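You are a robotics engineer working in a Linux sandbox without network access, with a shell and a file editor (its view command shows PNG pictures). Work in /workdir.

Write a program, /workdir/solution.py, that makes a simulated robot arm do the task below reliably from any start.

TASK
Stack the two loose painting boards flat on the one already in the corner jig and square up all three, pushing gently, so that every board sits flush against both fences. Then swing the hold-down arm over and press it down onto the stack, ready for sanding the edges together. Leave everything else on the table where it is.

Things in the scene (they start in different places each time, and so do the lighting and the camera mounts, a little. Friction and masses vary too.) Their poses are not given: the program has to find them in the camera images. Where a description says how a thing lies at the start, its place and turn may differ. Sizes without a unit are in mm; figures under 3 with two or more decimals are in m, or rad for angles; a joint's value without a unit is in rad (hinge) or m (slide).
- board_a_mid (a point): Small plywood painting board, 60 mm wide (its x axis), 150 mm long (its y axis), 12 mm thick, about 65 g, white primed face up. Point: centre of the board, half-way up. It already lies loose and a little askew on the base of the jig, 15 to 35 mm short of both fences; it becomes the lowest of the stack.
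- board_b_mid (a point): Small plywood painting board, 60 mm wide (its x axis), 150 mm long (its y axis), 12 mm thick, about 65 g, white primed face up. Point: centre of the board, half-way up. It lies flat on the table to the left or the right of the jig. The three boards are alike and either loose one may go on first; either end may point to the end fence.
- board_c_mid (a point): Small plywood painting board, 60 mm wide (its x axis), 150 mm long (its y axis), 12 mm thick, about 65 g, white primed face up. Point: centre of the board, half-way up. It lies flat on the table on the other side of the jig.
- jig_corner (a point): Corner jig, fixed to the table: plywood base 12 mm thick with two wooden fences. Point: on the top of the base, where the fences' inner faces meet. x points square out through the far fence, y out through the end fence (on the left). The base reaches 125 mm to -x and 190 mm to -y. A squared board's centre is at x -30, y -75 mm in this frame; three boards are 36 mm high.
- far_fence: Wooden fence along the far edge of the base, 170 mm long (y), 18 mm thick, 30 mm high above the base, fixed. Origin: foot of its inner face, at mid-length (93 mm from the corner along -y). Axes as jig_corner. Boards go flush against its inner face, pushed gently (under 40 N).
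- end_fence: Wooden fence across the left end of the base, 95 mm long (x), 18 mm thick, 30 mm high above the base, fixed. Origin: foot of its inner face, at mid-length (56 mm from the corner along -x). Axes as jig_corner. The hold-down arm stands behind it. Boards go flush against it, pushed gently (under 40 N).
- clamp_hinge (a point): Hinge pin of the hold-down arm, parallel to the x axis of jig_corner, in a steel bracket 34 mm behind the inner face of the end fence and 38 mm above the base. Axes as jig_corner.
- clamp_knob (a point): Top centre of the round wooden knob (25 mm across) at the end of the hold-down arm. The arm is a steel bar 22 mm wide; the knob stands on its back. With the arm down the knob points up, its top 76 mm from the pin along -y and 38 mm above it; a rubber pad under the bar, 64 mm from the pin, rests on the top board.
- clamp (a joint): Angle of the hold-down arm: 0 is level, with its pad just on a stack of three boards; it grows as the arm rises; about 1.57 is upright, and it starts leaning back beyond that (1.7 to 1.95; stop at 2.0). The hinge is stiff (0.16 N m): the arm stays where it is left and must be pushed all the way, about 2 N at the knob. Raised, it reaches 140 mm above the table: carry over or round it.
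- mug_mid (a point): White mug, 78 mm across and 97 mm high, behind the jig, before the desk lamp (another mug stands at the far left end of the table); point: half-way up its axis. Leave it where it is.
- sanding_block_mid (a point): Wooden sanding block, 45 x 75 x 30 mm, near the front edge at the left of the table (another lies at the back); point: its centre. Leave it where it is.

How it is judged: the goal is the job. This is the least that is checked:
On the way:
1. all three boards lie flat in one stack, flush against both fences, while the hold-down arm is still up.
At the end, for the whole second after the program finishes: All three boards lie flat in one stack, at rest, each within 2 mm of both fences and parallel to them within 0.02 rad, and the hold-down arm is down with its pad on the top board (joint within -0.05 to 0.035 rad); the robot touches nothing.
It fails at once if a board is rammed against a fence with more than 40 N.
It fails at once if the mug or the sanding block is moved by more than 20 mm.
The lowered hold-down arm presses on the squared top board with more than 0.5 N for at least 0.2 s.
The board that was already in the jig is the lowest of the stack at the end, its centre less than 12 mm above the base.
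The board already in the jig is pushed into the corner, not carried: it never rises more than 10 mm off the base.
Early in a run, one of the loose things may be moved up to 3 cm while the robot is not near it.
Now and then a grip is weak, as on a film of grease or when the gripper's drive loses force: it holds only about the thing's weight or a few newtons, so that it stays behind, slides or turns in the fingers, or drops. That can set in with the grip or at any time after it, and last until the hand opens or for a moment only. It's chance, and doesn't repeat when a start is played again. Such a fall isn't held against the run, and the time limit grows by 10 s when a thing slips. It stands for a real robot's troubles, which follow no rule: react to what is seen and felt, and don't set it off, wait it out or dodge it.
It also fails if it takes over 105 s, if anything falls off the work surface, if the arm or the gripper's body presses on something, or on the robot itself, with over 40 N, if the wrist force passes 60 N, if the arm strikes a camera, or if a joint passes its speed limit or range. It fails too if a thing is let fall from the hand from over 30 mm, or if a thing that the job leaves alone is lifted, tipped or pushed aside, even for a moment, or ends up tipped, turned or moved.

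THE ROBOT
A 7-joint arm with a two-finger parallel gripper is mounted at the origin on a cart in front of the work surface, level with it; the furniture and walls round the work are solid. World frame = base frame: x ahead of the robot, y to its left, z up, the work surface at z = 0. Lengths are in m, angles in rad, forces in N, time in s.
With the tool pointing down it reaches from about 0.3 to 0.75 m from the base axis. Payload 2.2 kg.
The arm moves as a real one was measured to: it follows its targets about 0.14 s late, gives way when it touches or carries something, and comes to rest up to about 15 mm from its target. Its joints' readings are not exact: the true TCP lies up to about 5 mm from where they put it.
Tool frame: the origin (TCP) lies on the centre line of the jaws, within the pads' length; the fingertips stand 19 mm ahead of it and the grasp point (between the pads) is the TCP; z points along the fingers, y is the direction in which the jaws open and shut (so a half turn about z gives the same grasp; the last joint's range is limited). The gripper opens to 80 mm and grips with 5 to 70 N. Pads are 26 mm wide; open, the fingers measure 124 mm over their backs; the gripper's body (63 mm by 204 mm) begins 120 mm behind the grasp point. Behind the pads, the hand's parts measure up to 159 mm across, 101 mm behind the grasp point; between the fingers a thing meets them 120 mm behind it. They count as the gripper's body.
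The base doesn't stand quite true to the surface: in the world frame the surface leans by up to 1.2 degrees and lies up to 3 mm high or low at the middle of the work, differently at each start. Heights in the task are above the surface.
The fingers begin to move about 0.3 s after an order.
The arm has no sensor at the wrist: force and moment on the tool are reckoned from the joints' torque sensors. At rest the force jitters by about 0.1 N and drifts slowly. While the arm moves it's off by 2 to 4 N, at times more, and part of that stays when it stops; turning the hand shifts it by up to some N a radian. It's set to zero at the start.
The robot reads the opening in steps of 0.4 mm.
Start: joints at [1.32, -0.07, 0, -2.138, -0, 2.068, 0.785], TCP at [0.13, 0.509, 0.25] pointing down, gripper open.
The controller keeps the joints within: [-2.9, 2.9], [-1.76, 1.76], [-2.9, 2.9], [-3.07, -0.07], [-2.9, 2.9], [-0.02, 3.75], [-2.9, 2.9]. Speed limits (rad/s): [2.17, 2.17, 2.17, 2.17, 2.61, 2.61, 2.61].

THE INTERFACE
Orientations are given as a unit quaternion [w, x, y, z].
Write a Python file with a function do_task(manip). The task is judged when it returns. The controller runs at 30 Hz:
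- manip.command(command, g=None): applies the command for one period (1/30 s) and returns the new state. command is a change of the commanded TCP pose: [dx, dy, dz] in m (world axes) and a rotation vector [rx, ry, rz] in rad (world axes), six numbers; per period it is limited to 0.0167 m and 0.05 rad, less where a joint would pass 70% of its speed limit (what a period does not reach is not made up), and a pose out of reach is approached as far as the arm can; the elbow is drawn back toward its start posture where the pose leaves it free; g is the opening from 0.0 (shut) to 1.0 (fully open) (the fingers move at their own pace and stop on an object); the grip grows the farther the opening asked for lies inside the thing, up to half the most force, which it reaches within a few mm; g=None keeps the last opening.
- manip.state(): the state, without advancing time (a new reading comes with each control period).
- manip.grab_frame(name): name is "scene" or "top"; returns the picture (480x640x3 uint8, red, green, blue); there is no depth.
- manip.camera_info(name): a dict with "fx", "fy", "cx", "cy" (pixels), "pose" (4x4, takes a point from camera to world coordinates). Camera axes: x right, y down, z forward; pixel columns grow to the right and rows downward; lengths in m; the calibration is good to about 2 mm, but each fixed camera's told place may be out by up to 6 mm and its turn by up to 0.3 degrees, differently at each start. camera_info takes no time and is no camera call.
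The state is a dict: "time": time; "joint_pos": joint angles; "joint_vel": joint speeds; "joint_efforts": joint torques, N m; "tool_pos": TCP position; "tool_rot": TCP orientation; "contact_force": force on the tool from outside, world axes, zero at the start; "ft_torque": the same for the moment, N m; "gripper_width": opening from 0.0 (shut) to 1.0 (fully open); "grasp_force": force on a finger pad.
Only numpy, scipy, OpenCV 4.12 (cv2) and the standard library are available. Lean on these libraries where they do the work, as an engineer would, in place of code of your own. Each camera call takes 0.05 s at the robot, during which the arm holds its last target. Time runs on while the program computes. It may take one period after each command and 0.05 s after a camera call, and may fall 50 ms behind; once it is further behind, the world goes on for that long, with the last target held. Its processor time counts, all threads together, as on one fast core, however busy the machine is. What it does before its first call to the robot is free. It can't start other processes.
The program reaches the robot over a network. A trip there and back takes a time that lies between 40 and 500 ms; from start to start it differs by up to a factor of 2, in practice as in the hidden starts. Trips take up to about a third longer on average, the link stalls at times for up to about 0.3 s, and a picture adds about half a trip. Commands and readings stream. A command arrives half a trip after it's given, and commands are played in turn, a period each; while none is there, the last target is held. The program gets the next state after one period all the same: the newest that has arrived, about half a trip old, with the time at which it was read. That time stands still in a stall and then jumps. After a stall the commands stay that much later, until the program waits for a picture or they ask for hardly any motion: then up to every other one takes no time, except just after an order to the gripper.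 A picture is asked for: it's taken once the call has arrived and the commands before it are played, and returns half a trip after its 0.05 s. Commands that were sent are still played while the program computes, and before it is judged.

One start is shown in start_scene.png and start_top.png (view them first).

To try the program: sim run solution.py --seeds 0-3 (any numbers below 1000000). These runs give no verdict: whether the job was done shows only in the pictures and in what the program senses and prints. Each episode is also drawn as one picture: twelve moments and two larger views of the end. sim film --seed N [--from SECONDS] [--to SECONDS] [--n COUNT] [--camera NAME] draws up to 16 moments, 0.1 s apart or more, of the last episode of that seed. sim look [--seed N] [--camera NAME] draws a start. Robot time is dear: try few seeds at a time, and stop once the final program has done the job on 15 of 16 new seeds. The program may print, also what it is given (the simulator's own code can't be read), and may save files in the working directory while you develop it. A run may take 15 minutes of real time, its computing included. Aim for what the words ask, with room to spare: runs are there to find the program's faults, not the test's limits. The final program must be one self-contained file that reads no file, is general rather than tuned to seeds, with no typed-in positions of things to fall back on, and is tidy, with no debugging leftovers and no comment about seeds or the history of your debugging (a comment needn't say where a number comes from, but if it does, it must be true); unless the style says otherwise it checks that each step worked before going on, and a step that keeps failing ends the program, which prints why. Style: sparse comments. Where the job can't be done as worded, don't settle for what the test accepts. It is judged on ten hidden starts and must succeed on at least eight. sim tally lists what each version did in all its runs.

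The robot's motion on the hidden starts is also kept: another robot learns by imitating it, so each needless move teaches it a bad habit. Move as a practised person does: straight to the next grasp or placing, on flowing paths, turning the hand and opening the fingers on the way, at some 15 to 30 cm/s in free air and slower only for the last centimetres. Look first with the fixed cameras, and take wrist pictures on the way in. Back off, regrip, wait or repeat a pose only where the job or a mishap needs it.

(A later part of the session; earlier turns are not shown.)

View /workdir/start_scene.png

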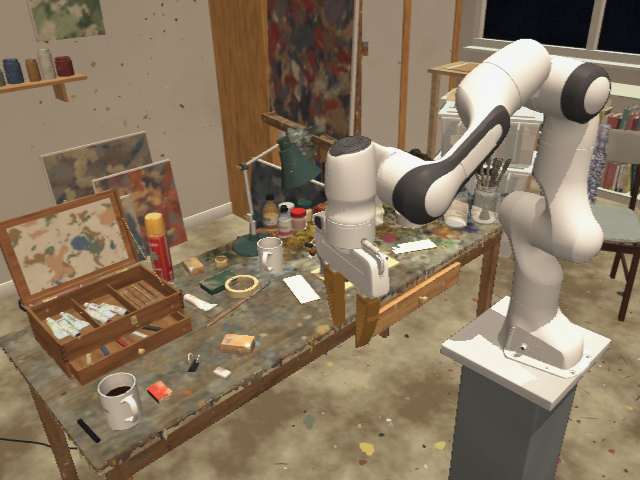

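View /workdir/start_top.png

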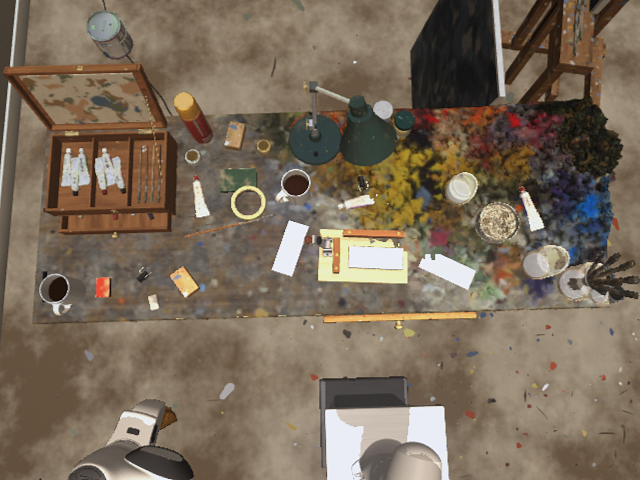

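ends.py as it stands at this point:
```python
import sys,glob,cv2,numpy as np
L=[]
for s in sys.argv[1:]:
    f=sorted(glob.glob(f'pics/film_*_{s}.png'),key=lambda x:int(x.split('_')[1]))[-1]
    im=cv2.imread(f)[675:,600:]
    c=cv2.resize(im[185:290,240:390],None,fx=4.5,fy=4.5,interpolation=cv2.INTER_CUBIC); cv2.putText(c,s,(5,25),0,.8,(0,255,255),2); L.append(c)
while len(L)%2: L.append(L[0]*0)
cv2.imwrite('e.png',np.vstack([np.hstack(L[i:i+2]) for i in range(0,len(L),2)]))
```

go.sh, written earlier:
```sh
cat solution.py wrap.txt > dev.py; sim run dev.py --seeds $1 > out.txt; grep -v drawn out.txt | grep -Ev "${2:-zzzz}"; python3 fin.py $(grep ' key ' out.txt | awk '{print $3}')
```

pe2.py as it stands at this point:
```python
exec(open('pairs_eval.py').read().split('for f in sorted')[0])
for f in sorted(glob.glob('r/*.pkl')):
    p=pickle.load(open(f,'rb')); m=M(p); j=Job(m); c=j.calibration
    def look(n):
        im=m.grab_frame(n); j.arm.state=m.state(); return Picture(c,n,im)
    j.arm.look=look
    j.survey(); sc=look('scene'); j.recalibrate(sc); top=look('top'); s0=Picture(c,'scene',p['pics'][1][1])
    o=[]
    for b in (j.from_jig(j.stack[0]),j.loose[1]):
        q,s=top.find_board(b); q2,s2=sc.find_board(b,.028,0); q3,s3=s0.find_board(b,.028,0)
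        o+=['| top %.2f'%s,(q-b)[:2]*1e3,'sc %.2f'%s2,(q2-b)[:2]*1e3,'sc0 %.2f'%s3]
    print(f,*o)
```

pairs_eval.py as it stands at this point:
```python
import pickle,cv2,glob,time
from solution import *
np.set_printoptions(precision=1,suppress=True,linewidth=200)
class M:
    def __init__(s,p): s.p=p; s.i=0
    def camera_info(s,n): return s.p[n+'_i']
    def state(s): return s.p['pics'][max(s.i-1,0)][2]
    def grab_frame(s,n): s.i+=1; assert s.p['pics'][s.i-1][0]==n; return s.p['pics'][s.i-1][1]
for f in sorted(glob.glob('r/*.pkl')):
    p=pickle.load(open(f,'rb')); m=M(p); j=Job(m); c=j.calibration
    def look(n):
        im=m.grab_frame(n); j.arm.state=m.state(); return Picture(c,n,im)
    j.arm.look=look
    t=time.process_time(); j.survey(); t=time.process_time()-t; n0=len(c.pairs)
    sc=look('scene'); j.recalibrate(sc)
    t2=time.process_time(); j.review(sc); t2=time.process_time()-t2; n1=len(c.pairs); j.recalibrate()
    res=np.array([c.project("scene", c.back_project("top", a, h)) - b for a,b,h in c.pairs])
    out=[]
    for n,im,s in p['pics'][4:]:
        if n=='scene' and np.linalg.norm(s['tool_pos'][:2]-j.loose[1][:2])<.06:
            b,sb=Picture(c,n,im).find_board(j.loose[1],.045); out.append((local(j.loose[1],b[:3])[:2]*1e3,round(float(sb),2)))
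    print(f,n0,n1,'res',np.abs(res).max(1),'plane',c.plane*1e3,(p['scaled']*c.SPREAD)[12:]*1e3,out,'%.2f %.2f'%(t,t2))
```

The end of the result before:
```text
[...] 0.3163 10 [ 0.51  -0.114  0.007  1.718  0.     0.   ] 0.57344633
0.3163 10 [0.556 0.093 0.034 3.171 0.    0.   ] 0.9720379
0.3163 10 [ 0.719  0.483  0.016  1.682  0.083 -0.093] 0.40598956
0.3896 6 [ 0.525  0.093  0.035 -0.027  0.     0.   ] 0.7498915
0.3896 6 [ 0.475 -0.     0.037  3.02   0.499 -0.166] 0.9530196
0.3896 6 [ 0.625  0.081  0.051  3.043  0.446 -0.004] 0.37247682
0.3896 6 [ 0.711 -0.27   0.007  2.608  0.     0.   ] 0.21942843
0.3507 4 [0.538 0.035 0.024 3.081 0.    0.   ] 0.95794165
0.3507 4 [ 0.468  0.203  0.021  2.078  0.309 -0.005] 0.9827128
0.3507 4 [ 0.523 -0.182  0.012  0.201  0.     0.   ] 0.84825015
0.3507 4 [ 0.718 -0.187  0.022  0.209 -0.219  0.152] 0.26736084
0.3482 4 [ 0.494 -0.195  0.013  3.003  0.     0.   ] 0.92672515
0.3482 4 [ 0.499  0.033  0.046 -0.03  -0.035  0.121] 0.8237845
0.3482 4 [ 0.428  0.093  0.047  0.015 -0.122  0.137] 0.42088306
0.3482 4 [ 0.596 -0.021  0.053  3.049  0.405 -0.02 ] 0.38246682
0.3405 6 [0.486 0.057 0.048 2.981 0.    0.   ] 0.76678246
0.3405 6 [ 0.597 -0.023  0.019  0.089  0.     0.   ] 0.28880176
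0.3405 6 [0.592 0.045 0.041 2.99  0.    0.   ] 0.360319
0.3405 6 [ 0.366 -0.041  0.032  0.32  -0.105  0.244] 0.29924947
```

```bash
cd /workdir && awk 'length>120{print FILENAME": "FNR": "length}' solution.py; sh go.sh 106,31,16,21
```

View /workdir/z.png

```text
seed 106: ran (35.94 s, 0.28 s of it while the program computed)
  peaks (forces smoothed over 0.04 s; joint_speed as a share of its limit): {'wrist_N': 17.08, 'joint_speed': 0.55}
  printed:
    27.9 Top board seen [0.3 0.5] mm from the fences, 0.002 rad askew
    31.8 END [4, 4, 2]
    34.6 FINAL 0 0.95 [-0.4 -0.8] 0.007
    34.6 key 0.3163
seed 31: ran (33.68 s, 0.13 s of it while the program computed)
  peaks (forces smoothed over 0.04 s; joint_speed as a share of its limit): {'wrist_N': 10.8, 'joint_speed': 0.48}
  printed:
    26.0 Top board seen [1.4 0.4] mm from the fences, -0.004 rad askew
    29.9 END [3, 4, 2]
    32.3 FINAL 0 0.94 [-1.4 -0.5] -0.0039
    32.3 key 0.3101
seed 16: ran (33.8 s, 0.24 s of it while the program computed)
  peaks (forces smoothed over 0.04 s; joint_speed as a share of its limit): {'wrist_N': 18.79, 'joint_speed': 0.49}
  printed:
    26.2 Top board seen [1.2 0.7] mm from the fences, -0.004 rad askew
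    30.0 END [4, 4, 2]
    32.4 FINAL 0 0.94 [-1.2 -1. ] -0.0038
    32.4 key 0.3453
seed 21: ran (34.06 s, 0.27 s of it while the program computed)
  peaks (forces smoothed over 0.04 s; joint_speed as a share of its limit): {'wrist_N': 16.76, 'joint_speed': 0.49}
  printed:
    26.1 Top board seen [0.1 1. ] mm from the fences, -0.004 rad askew
    30.1 END [3, 4, 2]
    32.7 FINAL 0 0.94 [-0.  -1.1] -0.0047
    32.7 key 0.3915
4 run
```

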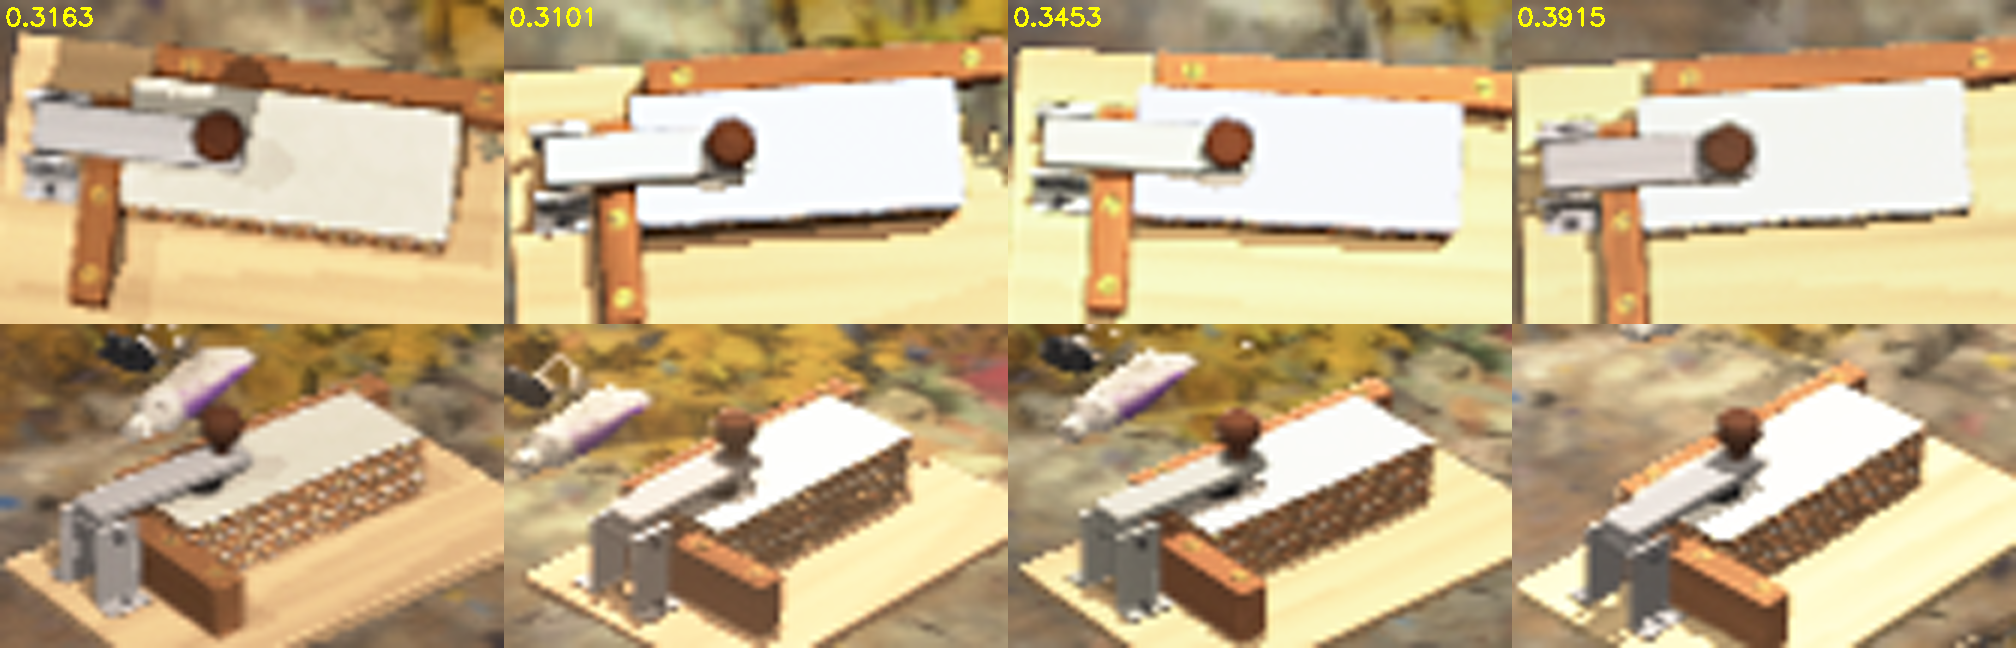

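```bash
cd /workdir && cat > gap.py <<'E'
exec(open('pairs_eval.py').read().split('for f in sorted')[0])
for f in sorted(glob.glob('r/*.pkl')):
    p=pickle.load(open(f,'rb')); c=Calibration(M(p)); c._set(p['scaled']); jig=p['jig']
    tops=[x[1].astype(float) for x in p['pics'] if x[0]=='top']
    def prof(im,h,xs,ys,ch):
        G=np.array([[ (x,y,h) for y in ys] for x in xs]); px=c.project('top',place(jig,G.reshape(-1,3)))
        return map_coordinates(ch(im),px.T[::-1],order=1).reshape(len(xs),-1).mean(1)
    def edge(im,h,x0,ys,ch):
        xs=np.arange(x0-.005,x0+.00501,.0001); v=prof(im,h,xs,ys,ch); w=(v-v[-1])/(v[0]-v[-1]); return (xs[0]+np.trapezoid(w,xs)-x0)*1e3
    ys=np.arange(-.14,-.06,.001); B=lambda im:im[...,2]; R=lambda im:im[...,0]-im[...,1]
    far=edge(tops[-1],.036,0,ys,B); near=edge(tops[-1],.036,-.06,ys,B); fence=edge(tops[0],.03,.018,np.arange(-.15,-.04,.001),R); inner=edge(tops[0],.03,0,np.arange(-.15,-.04,.001),lambda im:im[...,0])
    b,_=Picture(c,'top',tops[-1]).find_board(np.r_[place(jig,(*SQUARED,.036)),jig[3:]],.01,.06)
    print(f,'reported %.1f | board far %.1f near %.1f fence far %.1f inner %.1f -> gap %.1f'%((SQUARED[0]-local(jig,b[:3])[0])*1e3,far,near,fence,inner,fence-far))
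E
python3 gap.py
```

```text
r/0.3101.pkl reported 1.4 | board far -0.7 near -1.6 fence far -1.1 inner 0.3 -> gap -0.3
r/0.3163.pkl reported 0.4 | board far -0.6 near 0.3 fence far -1.1 inner 5.3 -> gap -0.5
r/0.3295.pkl reported 1.4 | board far -0.9 near -0.7 fence far -1.3 inner 4.5 -> gap -0.4
r/0.3337.pkl reported 0.8 | board far -0.7 near -0.8 fence far -1.2 inner 0.5 -> gap -0.6
r/0.3405.pkl reported 0.8 | board far -0.8 near 0.0 fence far -1.1 inner 7.6 -> gap -0.3
r/0.3441.pkl reported 0.2 | board far 0.2 near 2.4 fence far -0.6 inner 15.5 -> gap -0.8
r/0.3453.pkl reported 1.2 | board far -0.9 near -1.1 fence far -0.9 inner 0.1 -> gap -0.0
r/0.3482.pkl reported 0.4 | board far -0.1 near 0.6 fence far -0.3 inner 4.8 -> gap -0.2
r/0.3507.pkl reported 0.2 | board far -0.1 near 1.8 fence far -0.8 inner 6.4 -> gap -0.7
r/0.3512.pkl reported -0.0 | board far 0.8 near 1.2 fence far -0.5 inner 5.1 -> gap -1.3
r/0.3522.pkl reported 0.7 | board far -0.4 near -0.1 fence far -1.1 inner 2.5 -> gap -0.7
r/0.3553.pkl reported 0.9 | board far -0.7 near 0.1 fence far -0.7 inner 10.3 -> gap -0.1
r/0.3601.pkl reported 0.4 | board far -0.1 near 0.2 fence far -1.0 inner 2.8 -> gap -0.8
r/0.3661.pkl reported 0.8 | board far -0.5 near 0.6 fence far -0.9 inner 23.9 -> gap -0.4
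r/0.3715.pkl reported 0.9 | board far -0.7 near -0.0 fence far -1.1 inner 2.6 -> gap -0.4
r/0.3755.pkl reported 0.0 | board far 0.1 near 2.2 fence far -0.8 inner 47.9 -> gap -0.9
r/0.3835.pkl reported 0.0 | board far -0.0 near 1.3 fence far -0.6 inner 24.7 -> gap -0.5
r/0.3854.pkl reported 0.2 | board far -0.1 near 1.7 fence far -0.4 inner 4.1 -> gap -0.3
r/0.3896.pkl reported 0.2 | board far 0.2 near 3.1 fence far -0.8 inner 16.4 -> gap -1.0
r/0.3915.pkl reported 0.0 | board far 0.0 near 2.6 fence far -0.3 inner 13.9 -> gap -0.4
```

```bash
cd /workdir && md5sum solution.py; sim run solution.py --seeds 300-305 | grep -v drawn; python3 ends.py 300 301 302 303 304 305
```

View /workdir/e.png

```text
7b846b107c2c3dd4ed94ca30c2b342bc  solution.py
seed 300: ran (31.67 s, 0.2 s of it while the program computed)
  peaks (forces smoothed over 0.04 s; joint_speed as a share of its limit): {'wrist_N': 13.33, 'joint_speed': 0.6}
  printed:
    Top board seen [0.4 0.6] mm from the fences, 0.003 rad askew
    Done: the stack is squared and held down
seed 301: ran (31.62 s, 0.18 s of it while the program computed)
  peaks (forces smoothed over 0.04 s; joint_speed as a share of its limit): {'wrist_N': 16.85, 'joint_speed': 0.57}
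  printed:
    Top board seen [ 0.3 -0.4] mm from the fences, -0.002 rad askew
    Done: the stack is squared and held down
seed 302: ran (31.25 s, 0.18 s of it while the program computed)
  peaks (forces smoothed over 0.04 s; joint_speed as a share of its limit): {'wrist_N': 12.66, 'joint_speed': 0.48}
  printed:
    Top board seen [ 1.5 -0.2] mm from the fences, 0.002 rad askew
    Done: the stack is squared and held down
seed 303: ran (31.85 s, 0.19 s of it while the program computed)
  peaks (forces smoothed over 0.04 s; joint_speed as a share of its limit): {'wrist_N': 12.69, 'joint_speed': 0.48}
  printed:
    Top board seen [ 0.7 -0.3] mm from the fences, -0.003 rad askew
    Done: the stack is squared and held down
seed 304: ran (32.47 s, 0.17 s of it while the program computed)
  peaks (forces smoothed over 0.04 s; joint_speed as a share of its limit): {'wrist_N': 9.79, 'joint_speed': 0.53}
  printed:
    Top board seen [0.1 0.5] mm from the fences, 0.010 rad askew
    Done: the stack is squared and held down
seed 305: ran (32.61 s, 0.17 s of it while the program computed)
  peaks (forces smoothed over 0.04 s; joint_speed as a share of its limit): {'wrist_N': 13.24, 'joint_speed': 0.5}
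  printed:
    Top board seen [-0.   0.6] mm from the fences, 0.001 rad askew
    Done: the stack is squared and held down
6 run
```

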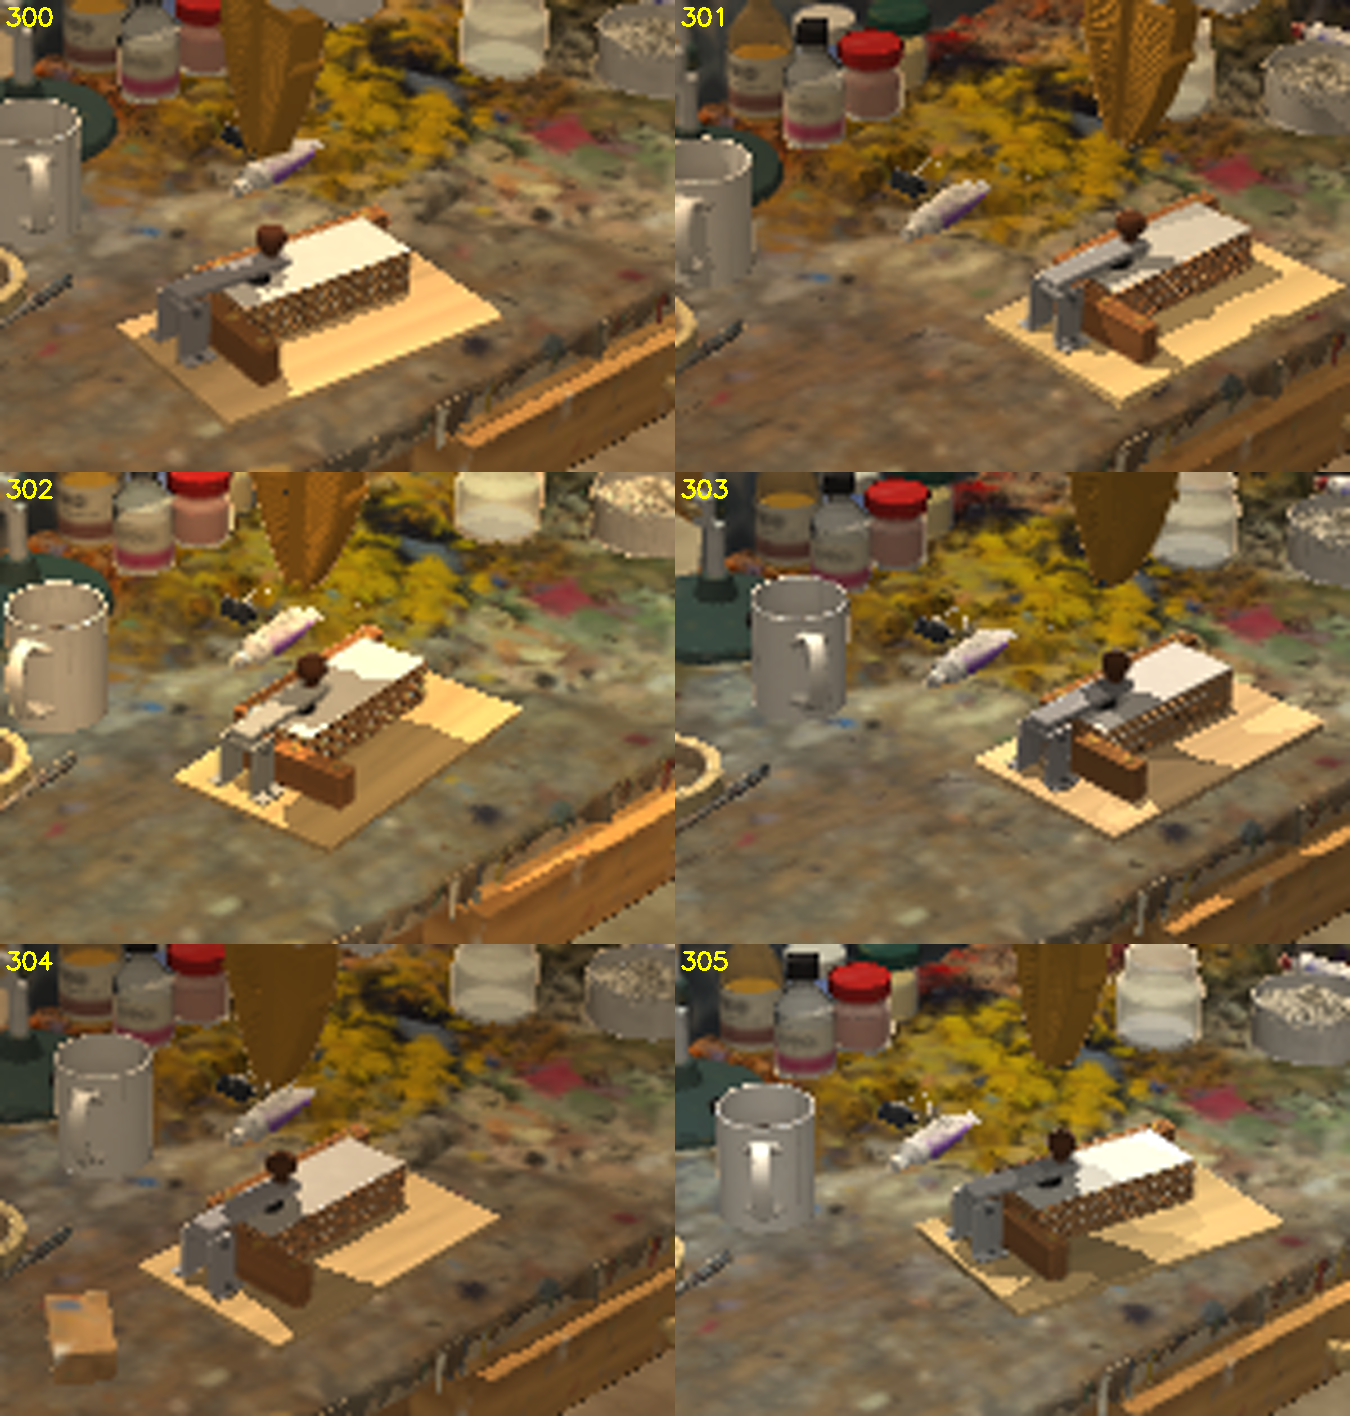

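```bash
cd /workdir && sim run solution.py --seeds 306-310 | grep -v drawn; python3 ends.py 306 307 308 309 310
```

View /workdir/e.png

```text
seed 306: ran (32.66 s, 0.15 s of it while the program computed)
  peaks (forces smoothed over 0.04 s; joint_speed as a share of its limit): {'wrist_N': 12.67, 'joint_speed': 0.63}
  printed:
    Top board seen [-0.4 -0.6] mm from the fences, 0.005 rad askew
    Done: the stack is squared and held down
seed 307: ran (33.19 s, 0.18 s of it while the program computed)
  peaks (forces smoothed over 0.04 s; joint_speed as a share of its limit): {'wrist_N': 10.48, 'joint_speed': 0.5}
  printed:
    Top board seen [-0.1  1.3] mm from the fences, -0.013 rad askew
    Done: the stack is squared and held down
seed 308: ran (31.42 s, 0.13 s of it while the program computed)
  peaks (forces smoothed over 0.04 s; joint_speed as a share of its limit): {'wrist_N': 9.75, 'joint_speed': 0.64}
  printed:
    Top board seen [0.8 0.9] mm from the fences, 0.004 rad askew
    Done: the stack is squared and held down
seed 309: ran (31.46 s, 0.21 s of it while the program computed)
  peaks (forces smoothed over 0.04 s; joint_speed as a share of its limit): {'wrist_N': 11.51, 'joint_speed': 0.5}
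  printed:
    Top board seen [0.  0.9] mm from the fences, -0.003 rad askew
    Done: the stack is squared and held down
seed 310: ran (32.59 s, 0.28 s of it while the program computed)
  peaks (forces smoothed over 0.04 s; joint_speed as a share of its limit): {'wrist_N': 11.67, 'joint_speed': 0.48}
  printed:
    Top board seen [ 0.4 -0.1] mm from the fences, -0.001 rad askew
    Done: the stack is squared and held down
5 run
```

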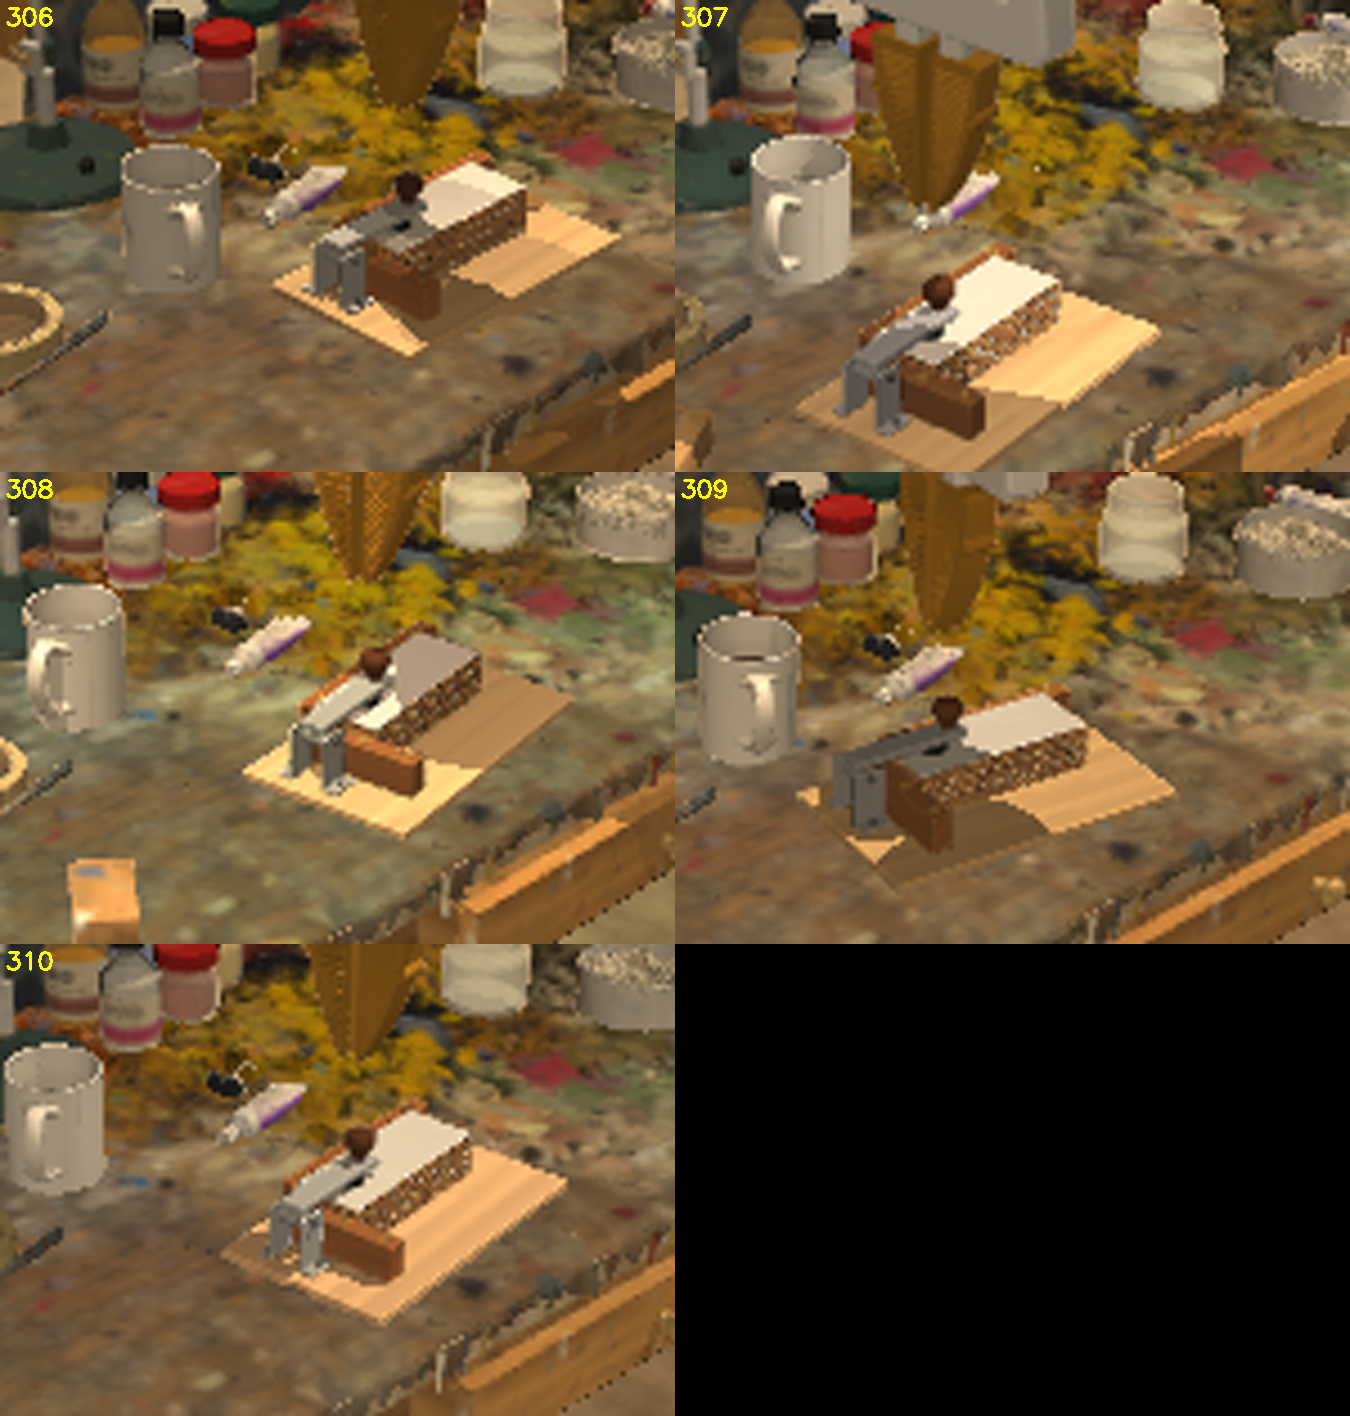

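```bash
cd /workdir && sim run solution.py --seeds 311-315 | grep -v drawn; python3 ends.py 311 312 313 314 315; sim tally | tail -3
```

View /workdir/e.png

```text
seed 311: ran (32.19 s, 0.17 s of it while the program computed)
  peaks (forces smoothed over 0.04 s; joint_speed as a share of its limit): {'wrist_N': 15.43, 'joint_speed': 0.5}
  printed:
    Top board seen [0.8 0.3] mm from the fences, -0.000 rad askew
    Done: the stack is squared and held down
seed 312: ran (32.42 s, 0.17 s of it while the program computed)
  peaks (forces smoothed over 0.04 s; joint_speed as a share of its limit): {'wrist_N': 17.76, 'joint_speed': 0.53}
  printed:
    Top board seen [ 0.6 -0.2] mm from the fences, -0.002 rad askew
    Done: the stack is squared and held down
seed 313: ran (30.85 s, 0.16 s of it while the program computed)
  peaks (forces smoothed over 0.04 s; joint_speed as a share of its limit): {'wrist_N': 10.63, 'joint_speed': 0.49}
  printed:
    Top board seen [1.3 0.1] mm from the fences, -0.006 rad askew
    Done: the stack is squared and held down
seed 314: ran (31.91 s, 0.27 s of it while the program computed)
  peaks (forces smoothed over 0.04 s; joint_speed as a share of its limit): {'wrist_N': 13.69, 'joint_speed': 0.61}
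  printed:
    Top board seen [ 0.4 -0.4] mm from the fences, 0.004 rad askew
    Done: the stack is squared and held down
seed 315: ran (32.02 s, 0.19 s of it while the program computed)
  peaks (forces smoothed over 0.04 s; joint_speed as a share of its limit): {'wrist_N': 11.23, 'joint_speed': 0.49}
  printed:
    Top board seen [0.8 1.2] mm from the fences, 0.000 rad askew
    Done: the stack is squared and held down
5 run
version 14, solution.py: 4 runs, on seeds 104-107; peak wrist force 16 N, highest fall 0 mm, largest shift of a thing to be left alone 0 mm
version 15, dev.py: 4 runs, on seeds 16,21,31,106; peak wrist force 19 N, highest fall 0 mm, largest shift of a thing to be left alone 0 mm
version 16, solution.py as it stands: 16 runs, on seeds 300-315; peak wrist force 18 N, highest fall 0 mm, largest shift of a thing to be left alone 0 mm
```

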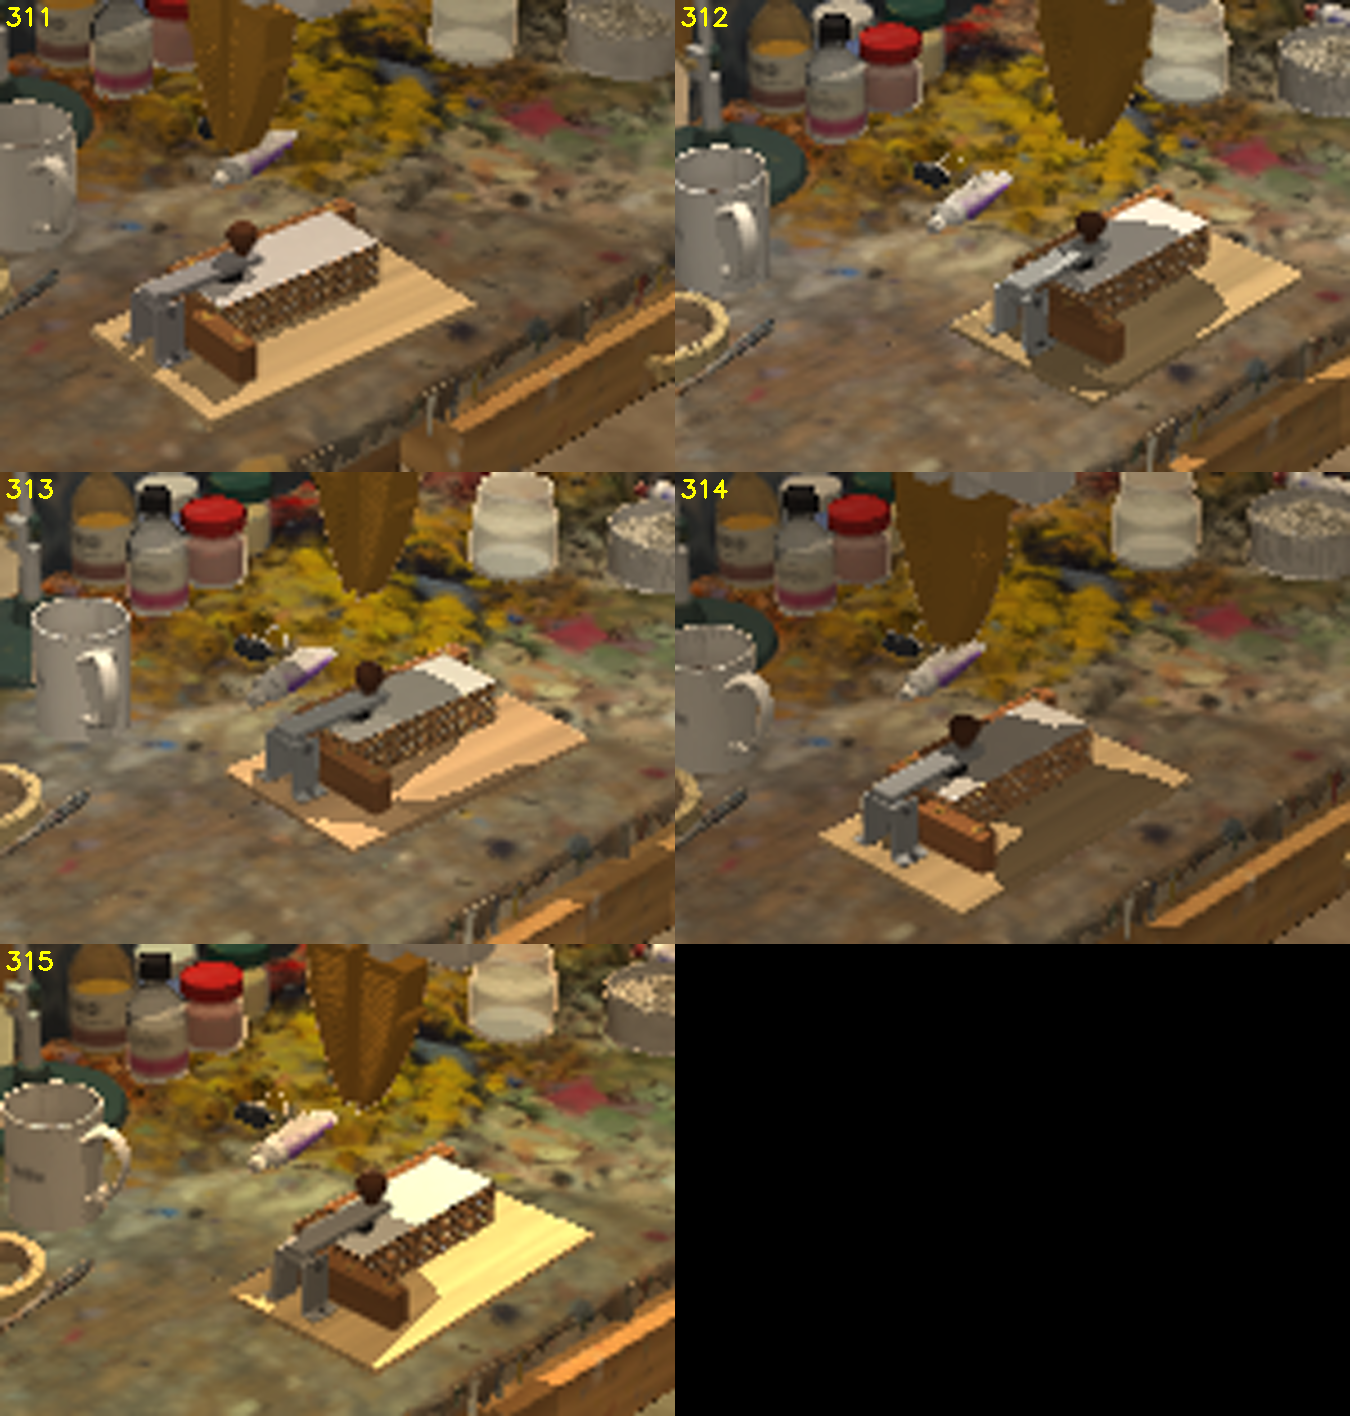

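```bash
cd /workdir && md5sum solution.py; wc -l solution.py; grep -nE "print|open\(|seed|debug|#" solution.py
```

```text
7b846b107c2c3dd4ed94ca30c2b342bc  solution.py
850 solution.py
25:SEEN_TIP = TIP - 0.0025  # the thin end of a finger fades in a picture
26:# Height above the fingertip and the finger's thickness there.
31:# The arm: links (a, d, alpha), and a fitted model of the springs that pull it after its target.
43:MAX_TILT = 0.22  # more would fold the elbow against its stop
45:EMPTY = WIDTH - 0.009  # an opening that no held board leaves
95:# Seen from the robot's side, a fence's outline runs along its near foot and its far top edge.
164:        # Logarithms keep the contrast of an edge the same in light and in shadow.
182:        if feature == "white":  # a step between two colours unlike the face's says nothing about it
430:        # The controller drops what exceeds its limits, which would put `sent` out of step.
505:        self.stack = []  # poses in the jig's frame, lowest first
509:        self.felt = np.zeros(3)  # where the corner was felt, in the jig's frame
524:                print(trouble)
632:        if yaw > np.arctan2(board[1], board[0]) + 1.8:  # the last joint's range
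816:            # The fingers' leading corner follows the knob's top: below it at first, beyond it at last.
829:                print(f"Top board seen {(gaps * 1000).round(1)} mm from the fences, {spot[3]:.3f} rad askew")
830:                # A pixel spans over 2 mm, so a stack twice felt to be home gets the benefit of the doubt.
848:        print("Done: the stack is squared and held down")
850:        print("Stopped:", failure)
```

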